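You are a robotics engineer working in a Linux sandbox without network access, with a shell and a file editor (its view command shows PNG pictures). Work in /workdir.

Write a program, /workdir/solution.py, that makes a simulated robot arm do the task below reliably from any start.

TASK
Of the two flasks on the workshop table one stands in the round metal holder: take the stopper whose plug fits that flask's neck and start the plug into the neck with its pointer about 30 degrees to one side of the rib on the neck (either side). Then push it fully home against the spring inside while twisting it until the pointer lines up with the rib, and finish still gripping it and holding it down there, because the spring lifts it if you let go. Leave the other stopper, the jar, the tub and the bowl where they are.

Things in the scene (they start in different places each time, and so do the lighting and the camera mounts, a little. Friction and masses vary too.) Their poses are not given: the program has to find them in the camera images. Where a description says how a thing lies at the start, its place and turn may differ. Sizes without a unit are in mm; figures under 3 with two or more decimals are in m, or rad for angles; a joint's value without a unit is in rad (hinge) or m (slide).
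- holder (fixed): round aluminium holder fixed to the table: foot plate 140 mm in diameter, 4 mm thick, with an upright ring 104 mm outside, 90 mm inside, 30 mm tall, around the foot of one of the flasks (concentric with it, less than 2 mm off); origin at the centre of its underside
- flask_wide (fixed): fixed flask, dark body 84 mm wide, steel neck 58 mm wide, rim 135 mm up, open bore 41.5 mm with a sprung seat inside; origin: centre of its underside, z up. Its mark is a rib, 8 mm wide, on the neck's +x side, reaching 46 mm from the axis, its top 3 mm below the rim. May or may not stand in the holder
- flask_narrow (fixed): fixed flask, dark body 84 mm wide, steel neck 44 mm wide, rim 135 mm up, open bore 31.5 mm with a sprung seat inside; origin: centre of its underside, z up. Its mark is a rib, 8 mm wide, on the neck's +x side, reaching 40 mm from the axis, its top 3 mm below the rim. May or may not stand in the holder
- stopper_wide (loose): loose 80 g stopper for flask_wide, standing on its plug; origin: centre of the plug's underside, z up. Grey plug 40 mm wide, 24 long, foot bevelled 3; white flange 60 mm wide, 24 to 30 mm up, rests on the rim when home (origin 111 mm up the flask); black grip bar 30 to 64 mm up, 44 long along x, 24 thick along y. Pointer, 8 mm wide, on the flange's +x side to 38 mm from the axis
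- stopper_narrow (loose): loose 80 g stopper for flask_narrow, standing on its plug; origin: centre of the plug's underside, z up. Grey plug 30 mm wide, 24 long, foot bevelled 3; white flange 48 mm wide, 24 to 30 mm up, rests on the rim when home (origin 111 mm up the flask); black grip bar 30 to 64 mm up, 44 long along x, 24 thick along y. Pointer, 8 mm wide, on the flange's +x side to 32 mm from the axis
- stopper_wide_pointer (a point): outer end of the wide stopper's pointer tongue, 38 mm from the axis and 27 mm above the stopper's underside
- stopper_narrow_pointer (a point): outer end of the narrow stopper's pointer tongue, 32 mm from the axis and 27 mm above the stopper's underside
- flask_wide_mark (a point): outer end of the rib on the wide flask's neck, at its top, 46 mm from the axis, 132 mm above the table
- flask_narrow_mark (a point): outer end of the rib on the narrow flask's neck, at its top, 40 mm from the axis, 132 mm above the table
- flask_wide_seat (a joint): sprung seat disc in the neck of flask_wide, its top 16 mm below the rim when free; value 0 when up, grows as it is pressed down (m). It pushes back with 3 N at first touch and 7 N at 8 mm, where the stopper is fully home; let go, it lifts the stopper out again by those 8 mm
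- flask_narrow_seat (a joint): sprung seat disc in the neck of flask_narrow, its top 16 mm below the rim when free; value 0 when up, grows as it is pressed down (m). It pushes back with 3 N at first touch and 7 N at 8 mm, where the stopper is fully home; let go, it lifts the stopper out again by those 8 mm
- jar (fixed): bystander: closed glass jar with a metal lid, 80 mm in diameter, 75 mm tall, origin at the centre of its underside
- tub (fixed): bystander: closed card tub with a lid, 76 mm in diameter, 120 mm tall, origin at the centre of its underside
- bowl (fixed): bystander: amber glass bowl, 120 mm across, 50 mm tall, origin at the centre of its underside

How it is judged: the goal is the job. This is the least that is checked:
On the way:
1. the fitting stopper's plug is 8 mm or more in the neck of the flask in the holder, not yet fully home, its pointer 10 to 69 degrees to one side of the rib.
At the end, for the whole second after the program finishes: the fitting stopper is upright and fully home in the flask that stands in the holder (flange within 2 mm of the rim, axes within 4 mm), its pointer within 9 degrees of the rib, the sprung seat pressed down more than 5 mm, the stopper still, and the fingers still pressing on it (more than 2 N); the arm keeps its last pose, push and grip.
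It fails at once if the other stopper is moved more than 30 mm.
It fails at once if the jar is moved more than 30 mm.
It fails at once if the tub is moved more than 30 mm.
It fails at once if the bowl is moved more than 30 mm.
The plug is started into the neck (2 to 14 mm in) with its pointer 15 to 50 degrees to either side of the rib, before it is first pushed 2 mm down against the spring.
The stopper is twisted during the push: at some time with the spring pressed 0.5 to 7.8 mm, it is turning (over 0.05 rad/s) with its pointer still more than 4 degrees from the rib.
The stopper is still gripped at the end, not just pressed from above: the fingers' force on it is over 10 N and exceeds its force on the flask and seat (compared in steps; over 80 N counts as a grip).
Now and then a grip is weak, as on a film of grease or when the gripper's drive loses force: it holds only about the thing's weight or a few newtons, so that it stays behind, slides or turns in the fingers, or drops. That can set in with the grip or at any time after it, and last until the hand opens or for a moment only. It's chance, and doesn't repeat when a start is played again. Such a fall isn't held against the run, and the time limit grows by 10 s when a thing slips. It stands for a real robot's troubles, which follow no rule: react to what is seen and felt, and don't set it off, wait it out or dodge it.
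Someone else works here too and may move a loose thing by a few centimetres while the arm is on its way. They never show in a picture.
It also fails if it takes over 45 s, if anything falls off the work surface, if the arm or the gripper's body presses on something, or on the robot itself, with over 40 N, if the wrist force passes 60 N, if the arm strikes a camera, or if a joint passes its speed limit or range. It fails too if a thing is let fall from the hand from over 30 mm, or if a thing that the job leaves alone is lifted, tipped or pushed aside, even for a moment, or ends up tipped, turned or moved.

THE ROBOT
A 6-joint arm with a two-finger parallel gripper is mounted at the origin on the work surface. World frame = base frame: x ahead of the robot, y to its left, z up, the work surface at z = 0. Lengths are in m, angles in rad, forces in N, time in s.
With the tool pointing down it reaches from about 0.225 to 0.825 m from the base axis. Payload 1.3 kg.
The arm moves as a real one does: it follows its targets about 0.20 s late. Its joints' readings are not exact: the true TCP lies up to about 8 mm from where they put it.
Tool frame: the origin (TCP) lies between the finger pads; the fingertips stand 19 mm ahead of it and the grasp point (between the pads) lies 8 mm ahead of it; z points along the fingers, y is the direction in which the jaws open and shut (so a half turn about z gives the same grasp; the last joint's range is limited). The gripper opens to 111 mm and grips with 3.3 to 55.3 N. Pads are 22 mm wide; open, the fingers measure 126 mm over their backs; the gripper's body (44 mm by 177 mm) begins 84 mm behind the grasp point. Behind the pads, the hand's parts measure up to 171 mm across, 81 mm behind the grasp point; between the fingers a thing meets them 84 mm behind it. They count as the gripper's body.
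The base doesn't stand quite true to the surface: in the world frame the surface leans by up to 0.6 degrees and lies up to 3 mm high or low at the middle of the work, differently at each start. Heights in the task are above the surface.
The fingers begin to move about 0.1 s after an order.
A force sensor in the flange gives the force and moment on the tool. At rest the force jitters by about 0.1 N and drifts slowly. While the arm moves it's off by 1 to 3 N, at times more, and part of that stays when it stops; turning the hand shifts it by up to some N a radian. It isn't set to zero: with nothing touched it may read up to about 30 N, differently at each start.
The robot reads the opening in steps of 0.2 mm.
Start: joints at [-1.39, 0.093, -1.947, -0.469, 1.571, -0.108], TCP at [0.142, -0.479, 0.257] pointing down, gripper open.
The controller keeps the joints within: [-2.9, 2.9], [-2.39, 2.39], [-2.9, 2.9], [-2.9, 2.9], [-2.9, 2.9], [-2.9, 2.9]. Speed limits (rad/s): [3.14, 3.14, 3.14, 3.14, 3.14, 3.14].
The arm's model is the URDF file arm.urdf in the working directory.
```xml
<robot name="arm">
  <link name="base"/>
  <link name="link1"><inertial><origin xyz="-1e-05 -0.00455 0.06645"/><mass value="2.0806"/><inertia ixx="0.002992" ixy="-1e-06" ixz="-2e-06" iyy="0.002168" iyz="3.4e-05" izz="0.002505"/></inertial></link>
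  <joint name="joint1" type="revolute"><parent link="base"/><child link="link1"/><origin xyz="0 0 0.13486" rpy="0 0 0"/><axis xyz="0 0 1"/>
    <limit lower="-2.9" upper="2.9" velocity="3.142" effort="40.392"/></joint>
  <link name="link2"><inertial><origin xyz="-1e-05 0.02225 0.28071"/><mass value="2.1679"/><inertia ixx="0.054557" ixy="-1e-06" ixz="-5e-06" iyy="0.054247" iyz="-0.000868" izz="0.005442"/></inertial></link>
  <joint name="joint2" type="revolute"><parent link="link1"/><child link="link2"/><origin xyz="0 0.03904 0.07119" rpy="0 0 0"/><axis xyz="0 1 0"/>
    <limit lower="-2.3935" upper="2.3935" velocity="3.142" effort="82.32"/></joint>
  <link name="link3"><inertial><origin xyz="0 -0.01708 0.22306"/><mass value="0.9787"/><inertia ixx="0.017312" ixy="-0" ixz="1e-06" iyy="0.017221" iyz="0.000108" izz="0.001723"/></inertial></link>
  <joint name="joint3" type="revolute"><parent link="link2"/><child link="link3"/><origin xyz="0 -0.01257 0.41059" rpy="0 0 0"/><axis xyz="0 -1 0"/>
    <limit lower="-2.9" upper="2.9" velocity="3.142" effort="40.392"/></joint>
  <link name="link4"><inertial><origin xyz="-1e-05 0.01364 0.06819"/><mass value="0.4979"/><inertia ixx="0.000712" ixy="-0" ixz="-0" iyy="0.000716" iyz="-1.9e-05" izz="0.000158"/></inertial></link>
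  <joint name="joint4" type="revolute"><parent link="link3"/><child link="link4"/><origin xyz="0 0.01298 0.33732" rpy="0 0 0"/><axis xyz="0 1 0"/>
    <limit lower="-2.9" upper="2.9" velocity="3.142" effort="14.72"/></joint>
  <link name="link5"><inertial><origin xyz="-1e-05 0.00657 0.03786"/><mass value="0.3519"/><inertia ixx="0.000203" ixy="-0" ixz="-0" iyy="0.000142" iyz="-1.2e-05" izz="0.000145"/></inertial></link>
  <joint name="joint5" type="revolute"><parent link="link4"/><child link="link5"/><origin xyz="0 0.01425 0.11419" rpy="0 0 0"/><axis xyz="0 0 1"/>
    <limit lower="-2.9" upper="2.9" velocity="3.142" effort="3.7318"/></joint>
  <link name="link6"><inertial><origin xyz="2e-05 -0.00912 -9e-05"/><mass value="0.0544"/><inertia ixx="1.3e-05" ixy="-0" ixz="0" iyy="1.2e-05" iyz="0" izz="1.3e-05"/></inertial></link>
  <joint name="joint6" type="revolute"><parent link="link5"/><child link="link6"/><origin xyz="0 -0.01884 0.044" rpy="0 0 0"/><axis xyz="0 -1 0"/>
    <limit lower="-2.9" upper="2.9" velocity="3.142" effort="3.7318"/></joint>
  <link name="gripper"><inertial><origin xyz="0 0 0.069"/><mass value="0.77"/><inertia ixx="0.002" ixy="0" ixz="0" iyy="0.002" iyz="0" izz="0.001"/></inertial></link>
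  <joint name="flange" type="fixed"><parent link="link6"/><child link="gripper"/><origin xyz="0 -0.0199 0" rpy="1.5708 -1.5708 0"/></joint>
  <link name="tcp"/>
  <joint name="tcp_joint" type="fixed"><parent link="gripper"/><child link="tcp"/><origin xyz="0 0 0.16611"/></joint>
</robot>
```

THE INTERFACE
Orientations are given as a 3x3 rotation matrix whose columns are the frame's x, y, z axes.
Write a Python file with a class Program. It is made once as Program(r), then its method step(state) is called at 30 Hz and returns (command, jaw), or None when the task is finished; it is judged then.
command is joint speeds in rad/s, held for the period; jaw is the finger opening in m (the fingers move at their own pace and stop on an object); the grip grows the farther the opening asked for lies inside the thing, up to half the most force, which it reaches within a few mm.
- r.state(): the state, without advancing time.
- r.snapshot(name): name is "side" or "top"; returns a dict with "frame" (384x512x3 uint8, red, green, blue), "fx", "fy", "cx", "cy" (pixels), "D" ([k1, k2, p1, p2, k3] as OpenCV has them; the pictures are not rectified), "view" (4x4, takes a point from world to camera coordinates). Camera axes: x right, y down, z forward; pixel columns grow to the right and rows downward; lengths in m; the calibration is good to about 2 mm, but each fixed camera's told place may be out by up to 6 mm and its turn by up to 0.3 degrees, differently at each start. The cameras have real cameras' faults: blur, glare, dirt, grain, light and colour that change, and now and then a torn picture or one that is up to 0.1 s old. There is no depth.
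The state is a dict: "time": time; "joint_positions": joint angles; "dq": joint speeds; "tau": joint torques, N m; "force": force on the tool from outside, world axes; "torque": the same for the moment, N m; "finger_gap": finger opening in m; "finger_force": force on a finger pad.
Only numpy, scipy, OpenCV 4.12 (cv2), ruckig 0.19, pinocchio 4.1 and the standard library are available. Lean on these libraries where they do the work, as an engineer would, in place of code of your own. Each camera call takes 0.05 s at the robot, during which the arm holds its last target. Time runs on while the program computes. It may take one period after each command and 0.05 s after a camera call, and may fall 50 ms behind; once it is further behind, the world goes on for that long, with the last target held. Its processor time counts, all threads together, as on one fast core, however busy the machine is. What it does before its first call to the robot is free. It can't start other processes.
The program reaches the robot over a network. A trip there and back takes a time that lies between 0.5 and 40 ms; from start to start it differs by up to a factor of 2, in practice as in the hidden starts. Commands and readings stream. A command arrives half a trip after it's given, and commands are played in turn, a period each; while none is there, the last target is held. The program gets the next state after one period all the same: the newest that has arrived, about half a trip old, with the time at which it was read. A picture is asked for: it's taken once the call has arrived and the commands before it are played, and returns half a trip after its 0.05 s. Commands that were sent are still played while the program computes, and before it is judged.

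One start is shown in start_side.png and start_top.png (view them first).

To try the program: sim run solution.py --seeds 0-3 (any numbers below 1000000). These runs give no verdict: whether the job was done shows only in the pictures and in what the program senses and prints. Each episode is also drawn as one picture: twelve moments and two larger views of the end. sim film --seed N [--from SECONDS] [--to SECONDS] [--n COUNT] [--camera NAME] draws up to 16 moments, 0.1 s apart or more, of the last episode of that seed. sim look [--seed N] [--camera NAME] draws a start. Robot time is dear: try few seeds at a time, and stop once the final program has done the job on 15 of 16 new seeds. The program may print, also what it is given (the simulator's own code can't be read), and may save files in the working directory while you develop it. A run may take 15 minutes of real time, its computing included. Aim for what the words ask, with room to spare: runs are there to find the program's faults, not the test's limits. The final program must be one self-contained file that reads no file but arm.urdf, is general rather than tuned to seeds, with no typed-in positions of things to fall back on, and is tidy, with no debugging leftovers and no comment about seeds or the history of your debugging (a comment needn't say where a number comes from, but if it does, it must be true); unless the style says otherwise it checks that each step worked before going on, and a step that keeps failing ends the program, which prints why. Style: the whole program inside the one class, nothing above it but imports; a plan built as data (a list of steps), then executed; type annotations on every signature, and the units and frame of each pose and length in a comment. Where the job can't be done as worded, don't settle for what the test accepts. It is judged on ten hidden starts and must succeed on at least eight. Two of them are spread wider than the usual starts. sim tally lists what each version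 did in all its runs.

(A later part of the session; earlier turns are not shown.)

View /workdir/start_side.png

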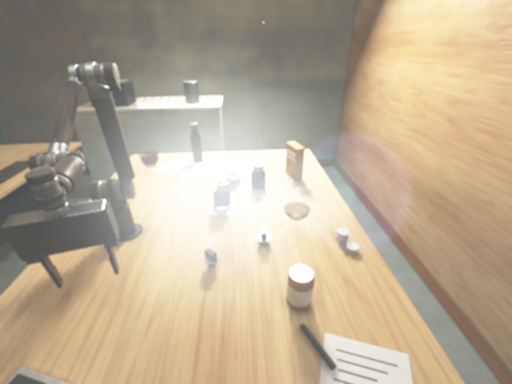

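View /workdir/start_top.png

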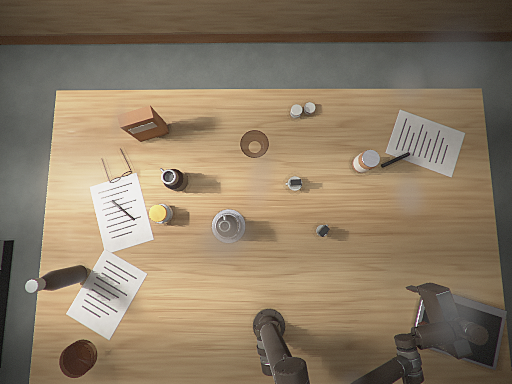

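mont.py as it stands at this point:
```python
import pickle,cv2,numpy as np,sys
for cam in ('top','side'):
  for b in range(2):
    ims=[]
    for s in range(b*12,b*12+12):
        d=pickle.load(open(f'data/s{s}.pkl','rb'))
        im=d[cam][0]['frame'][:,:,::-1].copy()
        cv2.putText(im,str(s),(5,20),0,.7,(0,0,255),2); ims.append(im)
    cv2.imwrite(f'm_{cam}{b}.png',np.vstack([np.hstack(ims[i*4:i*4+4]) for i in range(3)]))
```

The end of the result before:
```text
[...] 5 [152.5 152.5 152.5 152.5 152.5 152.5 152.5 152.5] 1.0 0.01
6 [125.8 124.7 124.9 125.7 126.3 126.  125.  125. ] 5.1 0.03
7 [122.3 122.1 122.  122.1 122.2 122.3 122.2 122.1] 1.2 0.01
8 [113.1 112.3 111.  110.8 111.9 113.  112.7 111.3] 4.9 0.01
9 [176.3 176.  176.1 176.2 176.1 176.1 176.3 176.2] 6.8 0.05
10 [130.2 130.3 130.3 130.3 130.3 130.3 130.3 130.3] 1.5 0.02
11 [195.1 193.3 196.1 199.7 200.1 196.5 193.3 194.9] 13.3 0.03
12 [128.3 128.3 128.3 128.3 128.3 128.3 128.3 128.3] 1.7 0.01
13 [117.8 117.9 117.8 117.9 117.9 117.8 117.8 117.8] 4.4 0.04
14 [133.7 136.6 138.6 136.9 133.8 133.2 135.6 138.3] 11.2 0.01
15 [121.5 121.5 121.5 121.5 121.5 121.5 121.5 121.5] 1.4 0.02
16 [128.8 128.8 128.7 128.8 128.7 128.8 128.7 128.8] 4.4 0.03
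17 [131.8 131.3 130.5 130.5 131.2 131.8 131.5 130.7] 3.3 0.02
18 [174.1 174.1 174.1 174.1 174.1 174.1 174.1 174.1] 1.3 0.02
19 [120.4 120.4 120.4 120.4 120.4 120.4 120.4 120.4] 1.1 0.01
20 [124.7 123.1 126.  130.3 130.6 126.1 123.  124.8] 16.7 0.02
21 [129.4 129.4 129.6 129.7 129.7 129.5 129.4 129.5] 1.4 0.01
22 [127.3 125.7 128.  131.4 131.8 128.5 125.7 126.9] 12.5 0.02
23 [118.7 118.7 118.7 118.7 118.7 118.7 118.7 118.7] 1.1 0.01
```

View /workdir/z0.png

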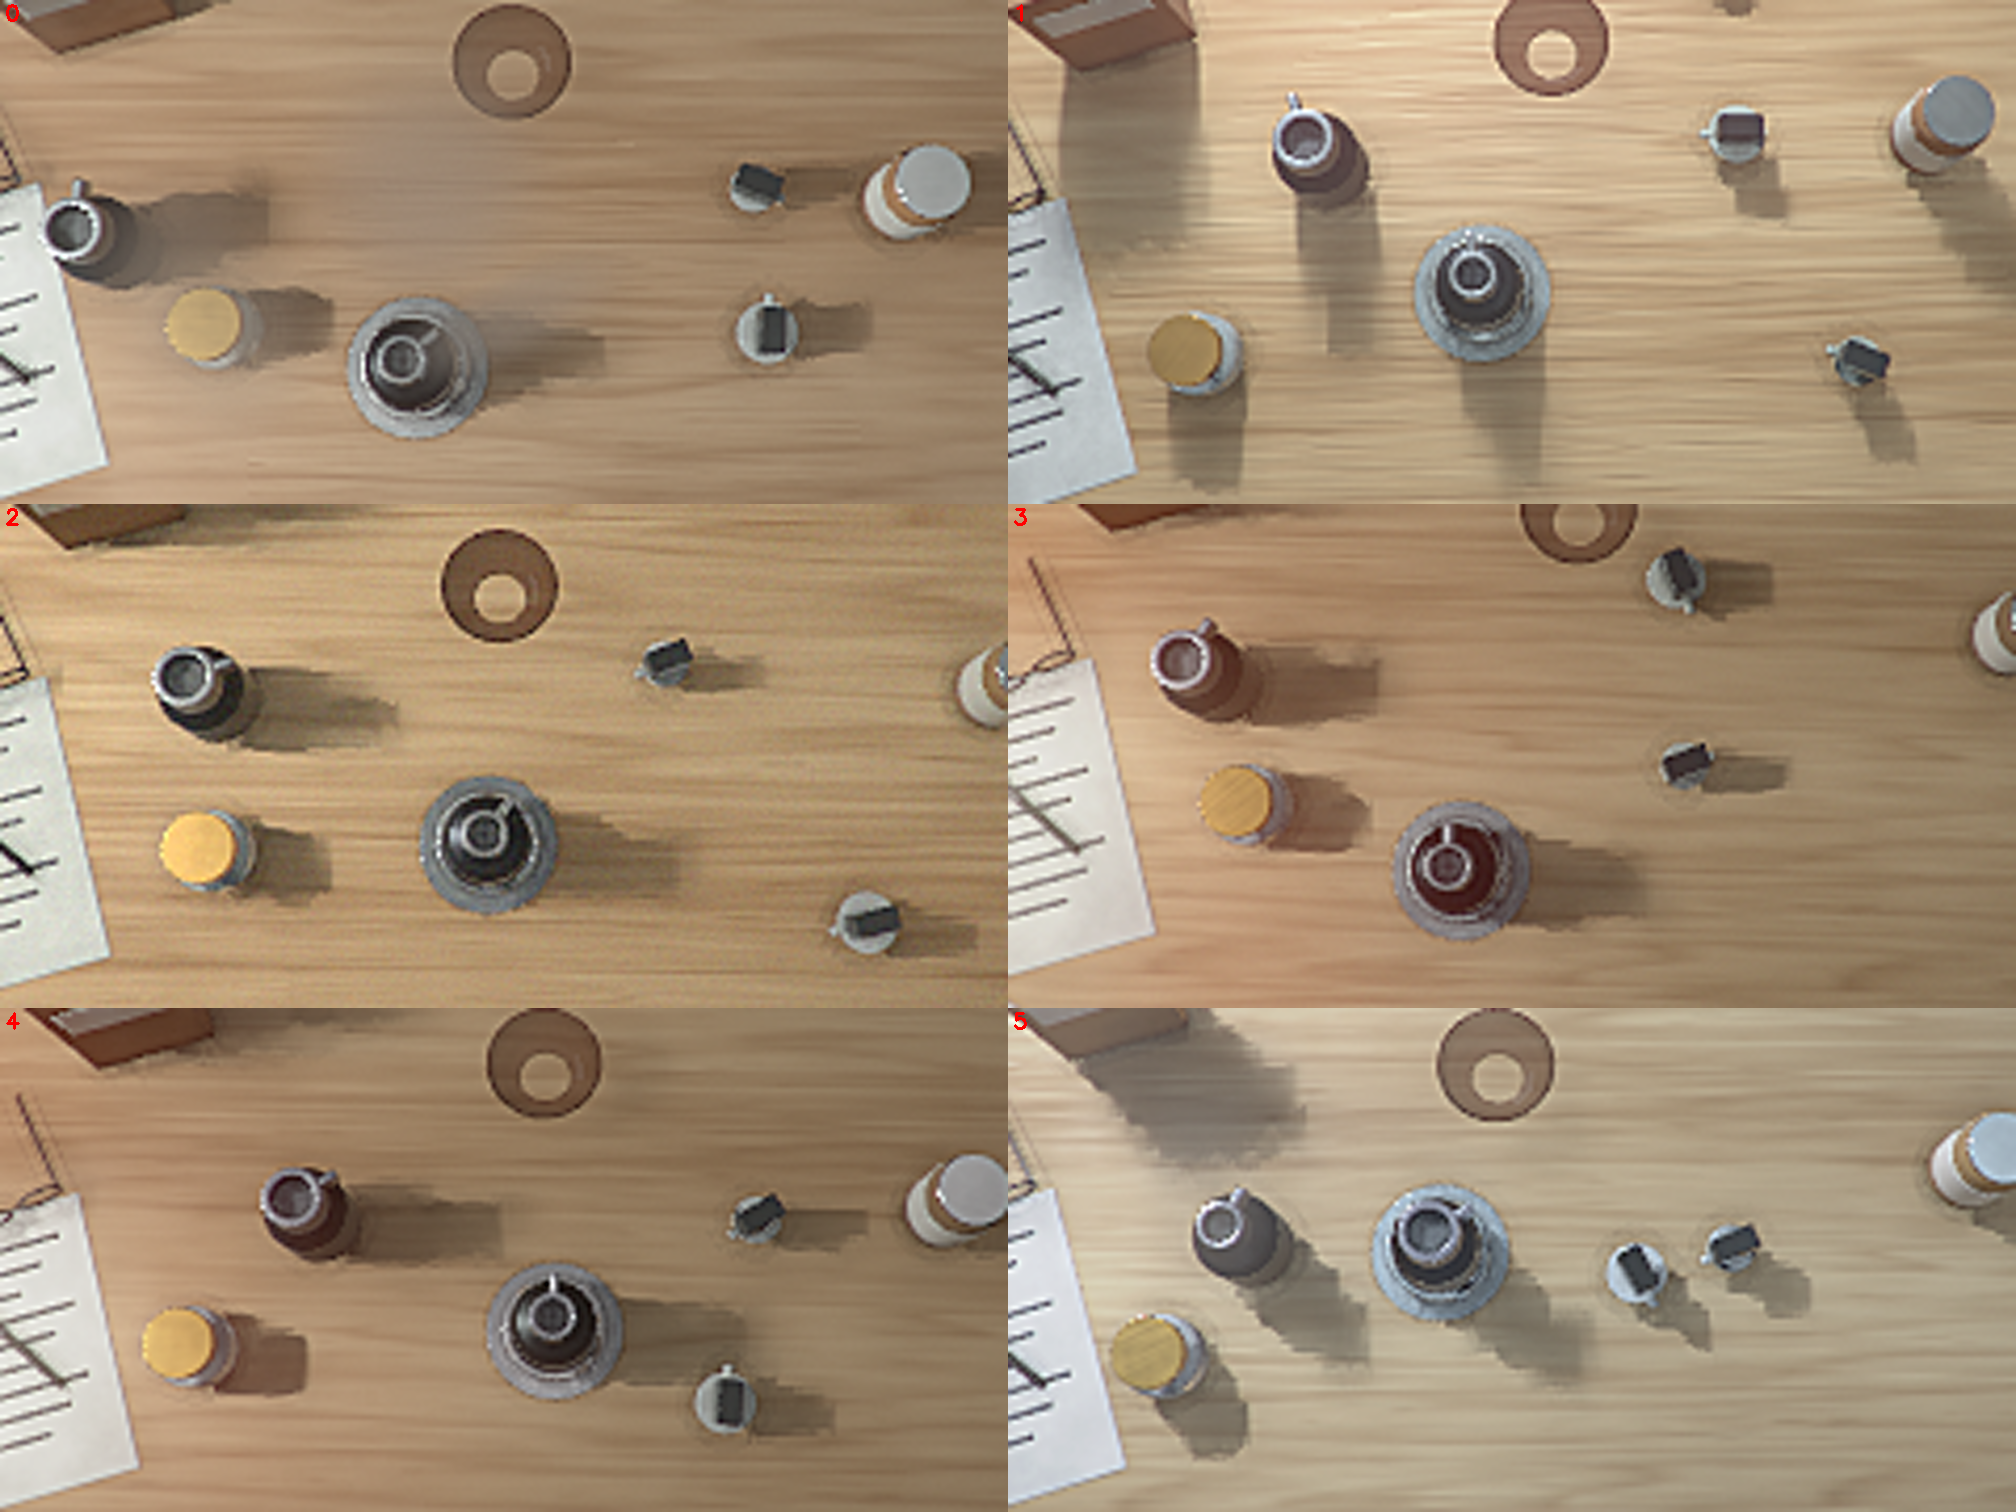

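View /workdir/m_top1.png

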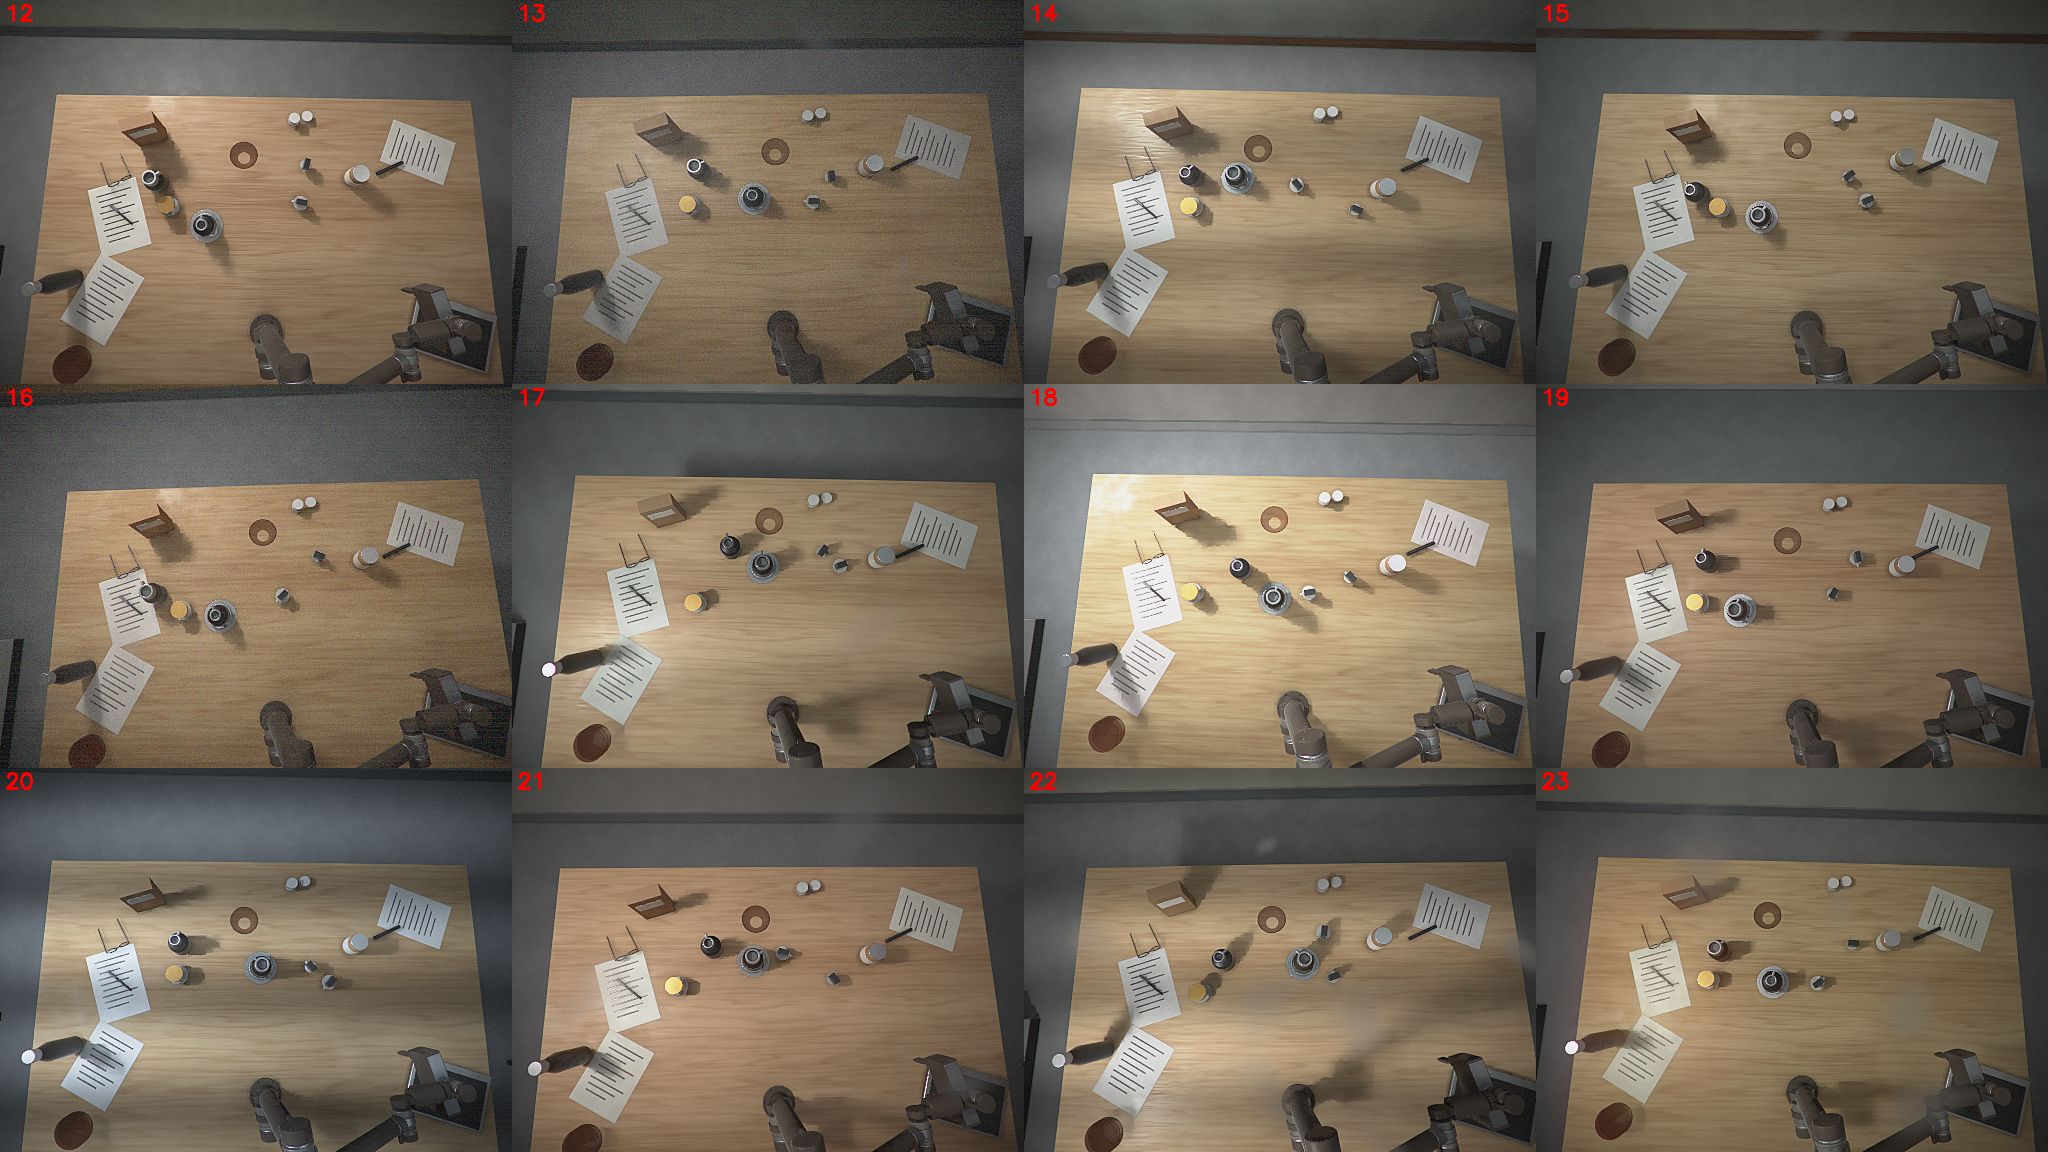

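```bash
cd /workdir; cat > coarse.py <<'E'
import pickle,cv2,numpy as np,sys,time
def project(c,P):
    p=P@c['view'][:3,:3].T+c['view'][:3,3]; x=p[...,0]/p[...,2]; y=p[...,1]/p[...,2]
    k1,k2,p1,p2,k3=c['D']; r=x*x+y*y; f=1+r*(k1+r*(k2+r*k3))
    return np.stack([c['fx']*(x*f+2*p1*x*y+p2*(r+2*x*x))+c['cx'],c['fy']*(y*f+p1*(r+2*y*y)+2*p2*x*y)+c['cy']],-1)
def ortho(c,im,xs,ys,z,i=cv2.INTER_LINEAR):
    X,Y=np.meshgrid(xs,ys,indexing='ij'); uv=project(c,np.stack([X,Y,0*X+z],-1)).astype(np.float32)
    return cv2.remap(im,uv,None,i,borderMode=cv2.BORDER_REPLICATE)
def load(s,cam='top'):
    d=pickle.load(open(f'data/s{s}.pkl','rb'))
    return d[cam][0],np.mean([x['frame'] for x in d[cam]],0).astype(np.float32)
R=.003
xs=np.arange(.15,.9,R); ys=np.arange(-.6,.6,R)
def sect(f,r0,r1,n):
    k=int(r1/R)+1; g=np.arange(-k,k+1)*R; X,Y=np.meshgrid(g,g,indexing='ij'); r=np.hypot(X,Y); a=((np.arctan2(Y,X)/2/np.pi)%1*n).astype(int)
    out=[]
    for i in range(n):
        K=((r>=r0)&(r<=r1)&(a==i)).astype(np.float32); out.append(cv2.filter2D(f,-1,K/K.sum()))
    return np.array(out)
def peaks(S,n,rad):
    S=S.copy(); o=[]
    for _ in range(n):
        i,j=np.unravel_index(S.argmax(),S.shape); o.append((xs[i],ys[j],S[i,j])); cv2.circle(S,(int(j),int(i)),int(rad/R),-9,-1)
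    return np.array(o)
def det(c,im):
    L=np.log(im+8); w=L[...,0]-L[...,2]; l=L.mean(2)
    W=ortho(c,w,xs,ys,.004); e=sect(W,.074,.084,12)-sect(W,.056,.066,12)
    Lm=ortho(c,l,xs,ys,.09); dk=sect(Lm,.055,.085,1)[0]-sect(Lm,.0,.04,1)[0]
    H=peaks(np.sort(e,0)[1:6].mean(0).clip(0)*np.sqrt(dk.clip(0)),2,.1)
    W=ortho(c,w,xs,ys,.035); e=sect(W,.037,.046,8)-sect(W,.008,.024,8)
    Lm=ortho(c,l,xs,ys,.055); dk=np.sort(sect(Lm,.026,.04,8),0)[:5].mean(0)-sect(Lm,.0,.012,1)[0]
    S=peaks(np.sort(e,0)[:4].mean(0).clip(0)*dk.clip(0),4,.05)
    return H,S
if __name__=='__main__':
    A=[];B=[]
    for s in range(24):
        c,im=load(s); t=time.time(); H,S=det(c,im)
        print(s,H[0].round(3),H[1,2].round(3),S[:2].round(3).tolist(),S[2].round(3),np.linalg.norm(S[:2,:2]-H[0,:2],axis=1).round(3),round(time.time()-t,2))
        def crop(p,z,h,n):
            g=np.linspace(h,-h,n); o=ortho(c,im,p[0]+g,p[1]+g,z,cv2.INTER_CUBIC); o=np.clip((o-o.min())*255/(np.percentile(o,99.8)-o.min()),0,255).astype(np.uint8)[...,::-1].copy(); cv2.putText(o,str(s),(5,20),0,.7,(0,0,255),2); return o
        A.append(crop(H[0],.135,.08,320)); B+= [crop(p,.03,.055,220) for p in S[:2]]
    cv2.imwrite('a.png',np.vstack([np.hstack(A[i*6:i*6+6]) for i in range(4)]))
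    cv2.imwrite('b.png',np.vstack([np.hstack(B[i*8:i*8+8]) for i in range(6)]))
E
python3 coarse.py
```

View /workdir/a.png

View /workdir/b.png

```text
0 [0.438 0.174 0.236] 0.028 [[0.612, -0.159, 0.191], [0.474, -0.168, 0.171]] [0.585 0.513 0.019] [0.376 0.344] 0.26
1 [0.51  0.138 0.314] 0.011 [[0.432, -0.234, 0.182], [0.66, -0.123, 0.128]] [0.672 0.318 0.103] [0.38  0.301] 0.24
2 [0.465 0.105 0.412] 0.014 [[0.648, -0.072, 0.253], [0.39, -0.267, 0.223]] [0.633 0.417 0.185] [0.255 0.379] 0.23
3 [0.411 0.165 0.31 ] 0.007 [[0.714, -0.048, 0.18], [0.519, -0.057, 0.151]] [0.612 0.462 0.043] [0.37  0.247] 0.25
4 [0.48  0.06  0.337] 0.009 [[0.594, -0.144, 0.199], [0.408, -0.114, 0.163]] [0.618 0.33  0.151] [0.234 0.188] 0.24
5 [0.549 0.165 0.28 ] 0.009 [[0.528, -0.027, 0.207], [0.549, -0.126, 0.161]] [0.576 0.177 0.047] [0.193 0.291] 0.25
6 [0.591 0.216 0.328] 0.01 [[0.585, -0.036, 0.24], [0.519, -0.183, 0.204]] [0.615 0.24  0.086] [0.252 0.405] 0.25
7 [0.555 0.069 0.411] 0.007 [[0.468, -0.069, 0.257], [0.615, -0.228, 0.243]] [0.723 0.285 0.182] [0.163 0.303] 0.25
8 [0.552 0.123 0.349] 0.007 [[0.633, -0.144, 0.197], [0.408, -0.132, 0.17]] [0.618 0.396 0.1  ] [0.279 0.293] 0.25
9 [0.534 0.126 0.284] 0.011 [[0.459, -0.174, 0.206], [0.681, -0.231, 0.181]] [0.558 0.141 0.042] [0.309 0.386] 0.24
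10 [0.48  0.075 0.399] 0.016 [[0.507, -0.15, 0.222], [0.561, -0.258, 0.22]] [0.582 0.423 0.18 ] [0.227 0.343] 0.25
11 [0.465 0.219 0.08 ] 0.006 [[0.597, -0.237, 0.145], [0.351, -0.276, 0.136]] [ 0.672 -0.561  0.017] [0.475 0.508] 0.28
12 [0.417 0.252 0.343] 0.009 [[0.516, -0.135, 0.232], [0.678, -0.165, 0.205]] [0.615 0.501 0.166] [0.399 0.492] 0.26
13 [0.531 0.117 0.301] 0.012 [[0.516, -0.126, 0.167], [0.621, -0.21, 0.157]] [0.675 0.378 0.061] [0.243 0.339] 0.26
14 [0.594 0.231 0.259] 0.014 [[0.573, -0.018, 0.216], [0.471, -0.267, 0.177]] [0.621 0.252 0.082] [0.25  0.513] 0.25
15 [0.438 0.198 0.253] 0.014 [[0.516, -0.246, 0.173], [0.618, -0.168, 0.142]] [0.453 0.219 0.03 ] [0.451 0.408] 0.24
16 [0.405 0.216 0.327] 0.01 [[0.648, -0.204, 0.21], [0.48, -0.042, 0.193]] [ 0.15  -0.6    0.024] [0.485 0.269] 0.24
17 [0.585 0.096 0.348] 0.015 [[0.594, -0.225, 0.22], [0.651, -0.15, 0.186]] [0.669 0.21  0.03 ] [0.321 0.255] 0.25
18 [0.441 0.087 0.297] 0.007 [[0.468, -0.048, 0.177], [0.537, -0.225, 0.174]] [0.54  0.213 0.022] [0.138 0.326] 0.24
19 [0.426 0.261 0.277] 0.01 [[0.648, -0.231, 0.206], [0.495, -0.123, 0.19]] [0.648 0.435 0.036] [0.54 0.39] 0.24
20 [0.516 0.012 0.3  ] 0.013 [[0.516, -0.201, 0.155], [0.45, -0.279, 0.155]] [0.633 0.381 0.026] [0.213 0.298] 0.24
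21 [0.576 0.102 0.275] 0.02 [[0.492, -0.231, 0.212], [0.609, -0.021, 0.151]] [ 0.15  -0.558  0.04 ] [0.343 0.127] 0.24
22 [ 0.543 -0.03   0.294] 0.006 [[0.483, -0.15, 0.185], [0.675, -0.12, 0.16]] [0.561 0.33  0.048] [0.134 0.16 ] 0.23
23 [0.447 0.129 0.377] 0.01 [[0.615, -0.21, 0.206], [0.447, -0.063, 0.186]] [0.588 0.387 0.112] [0.378 0.192] 0.23
```

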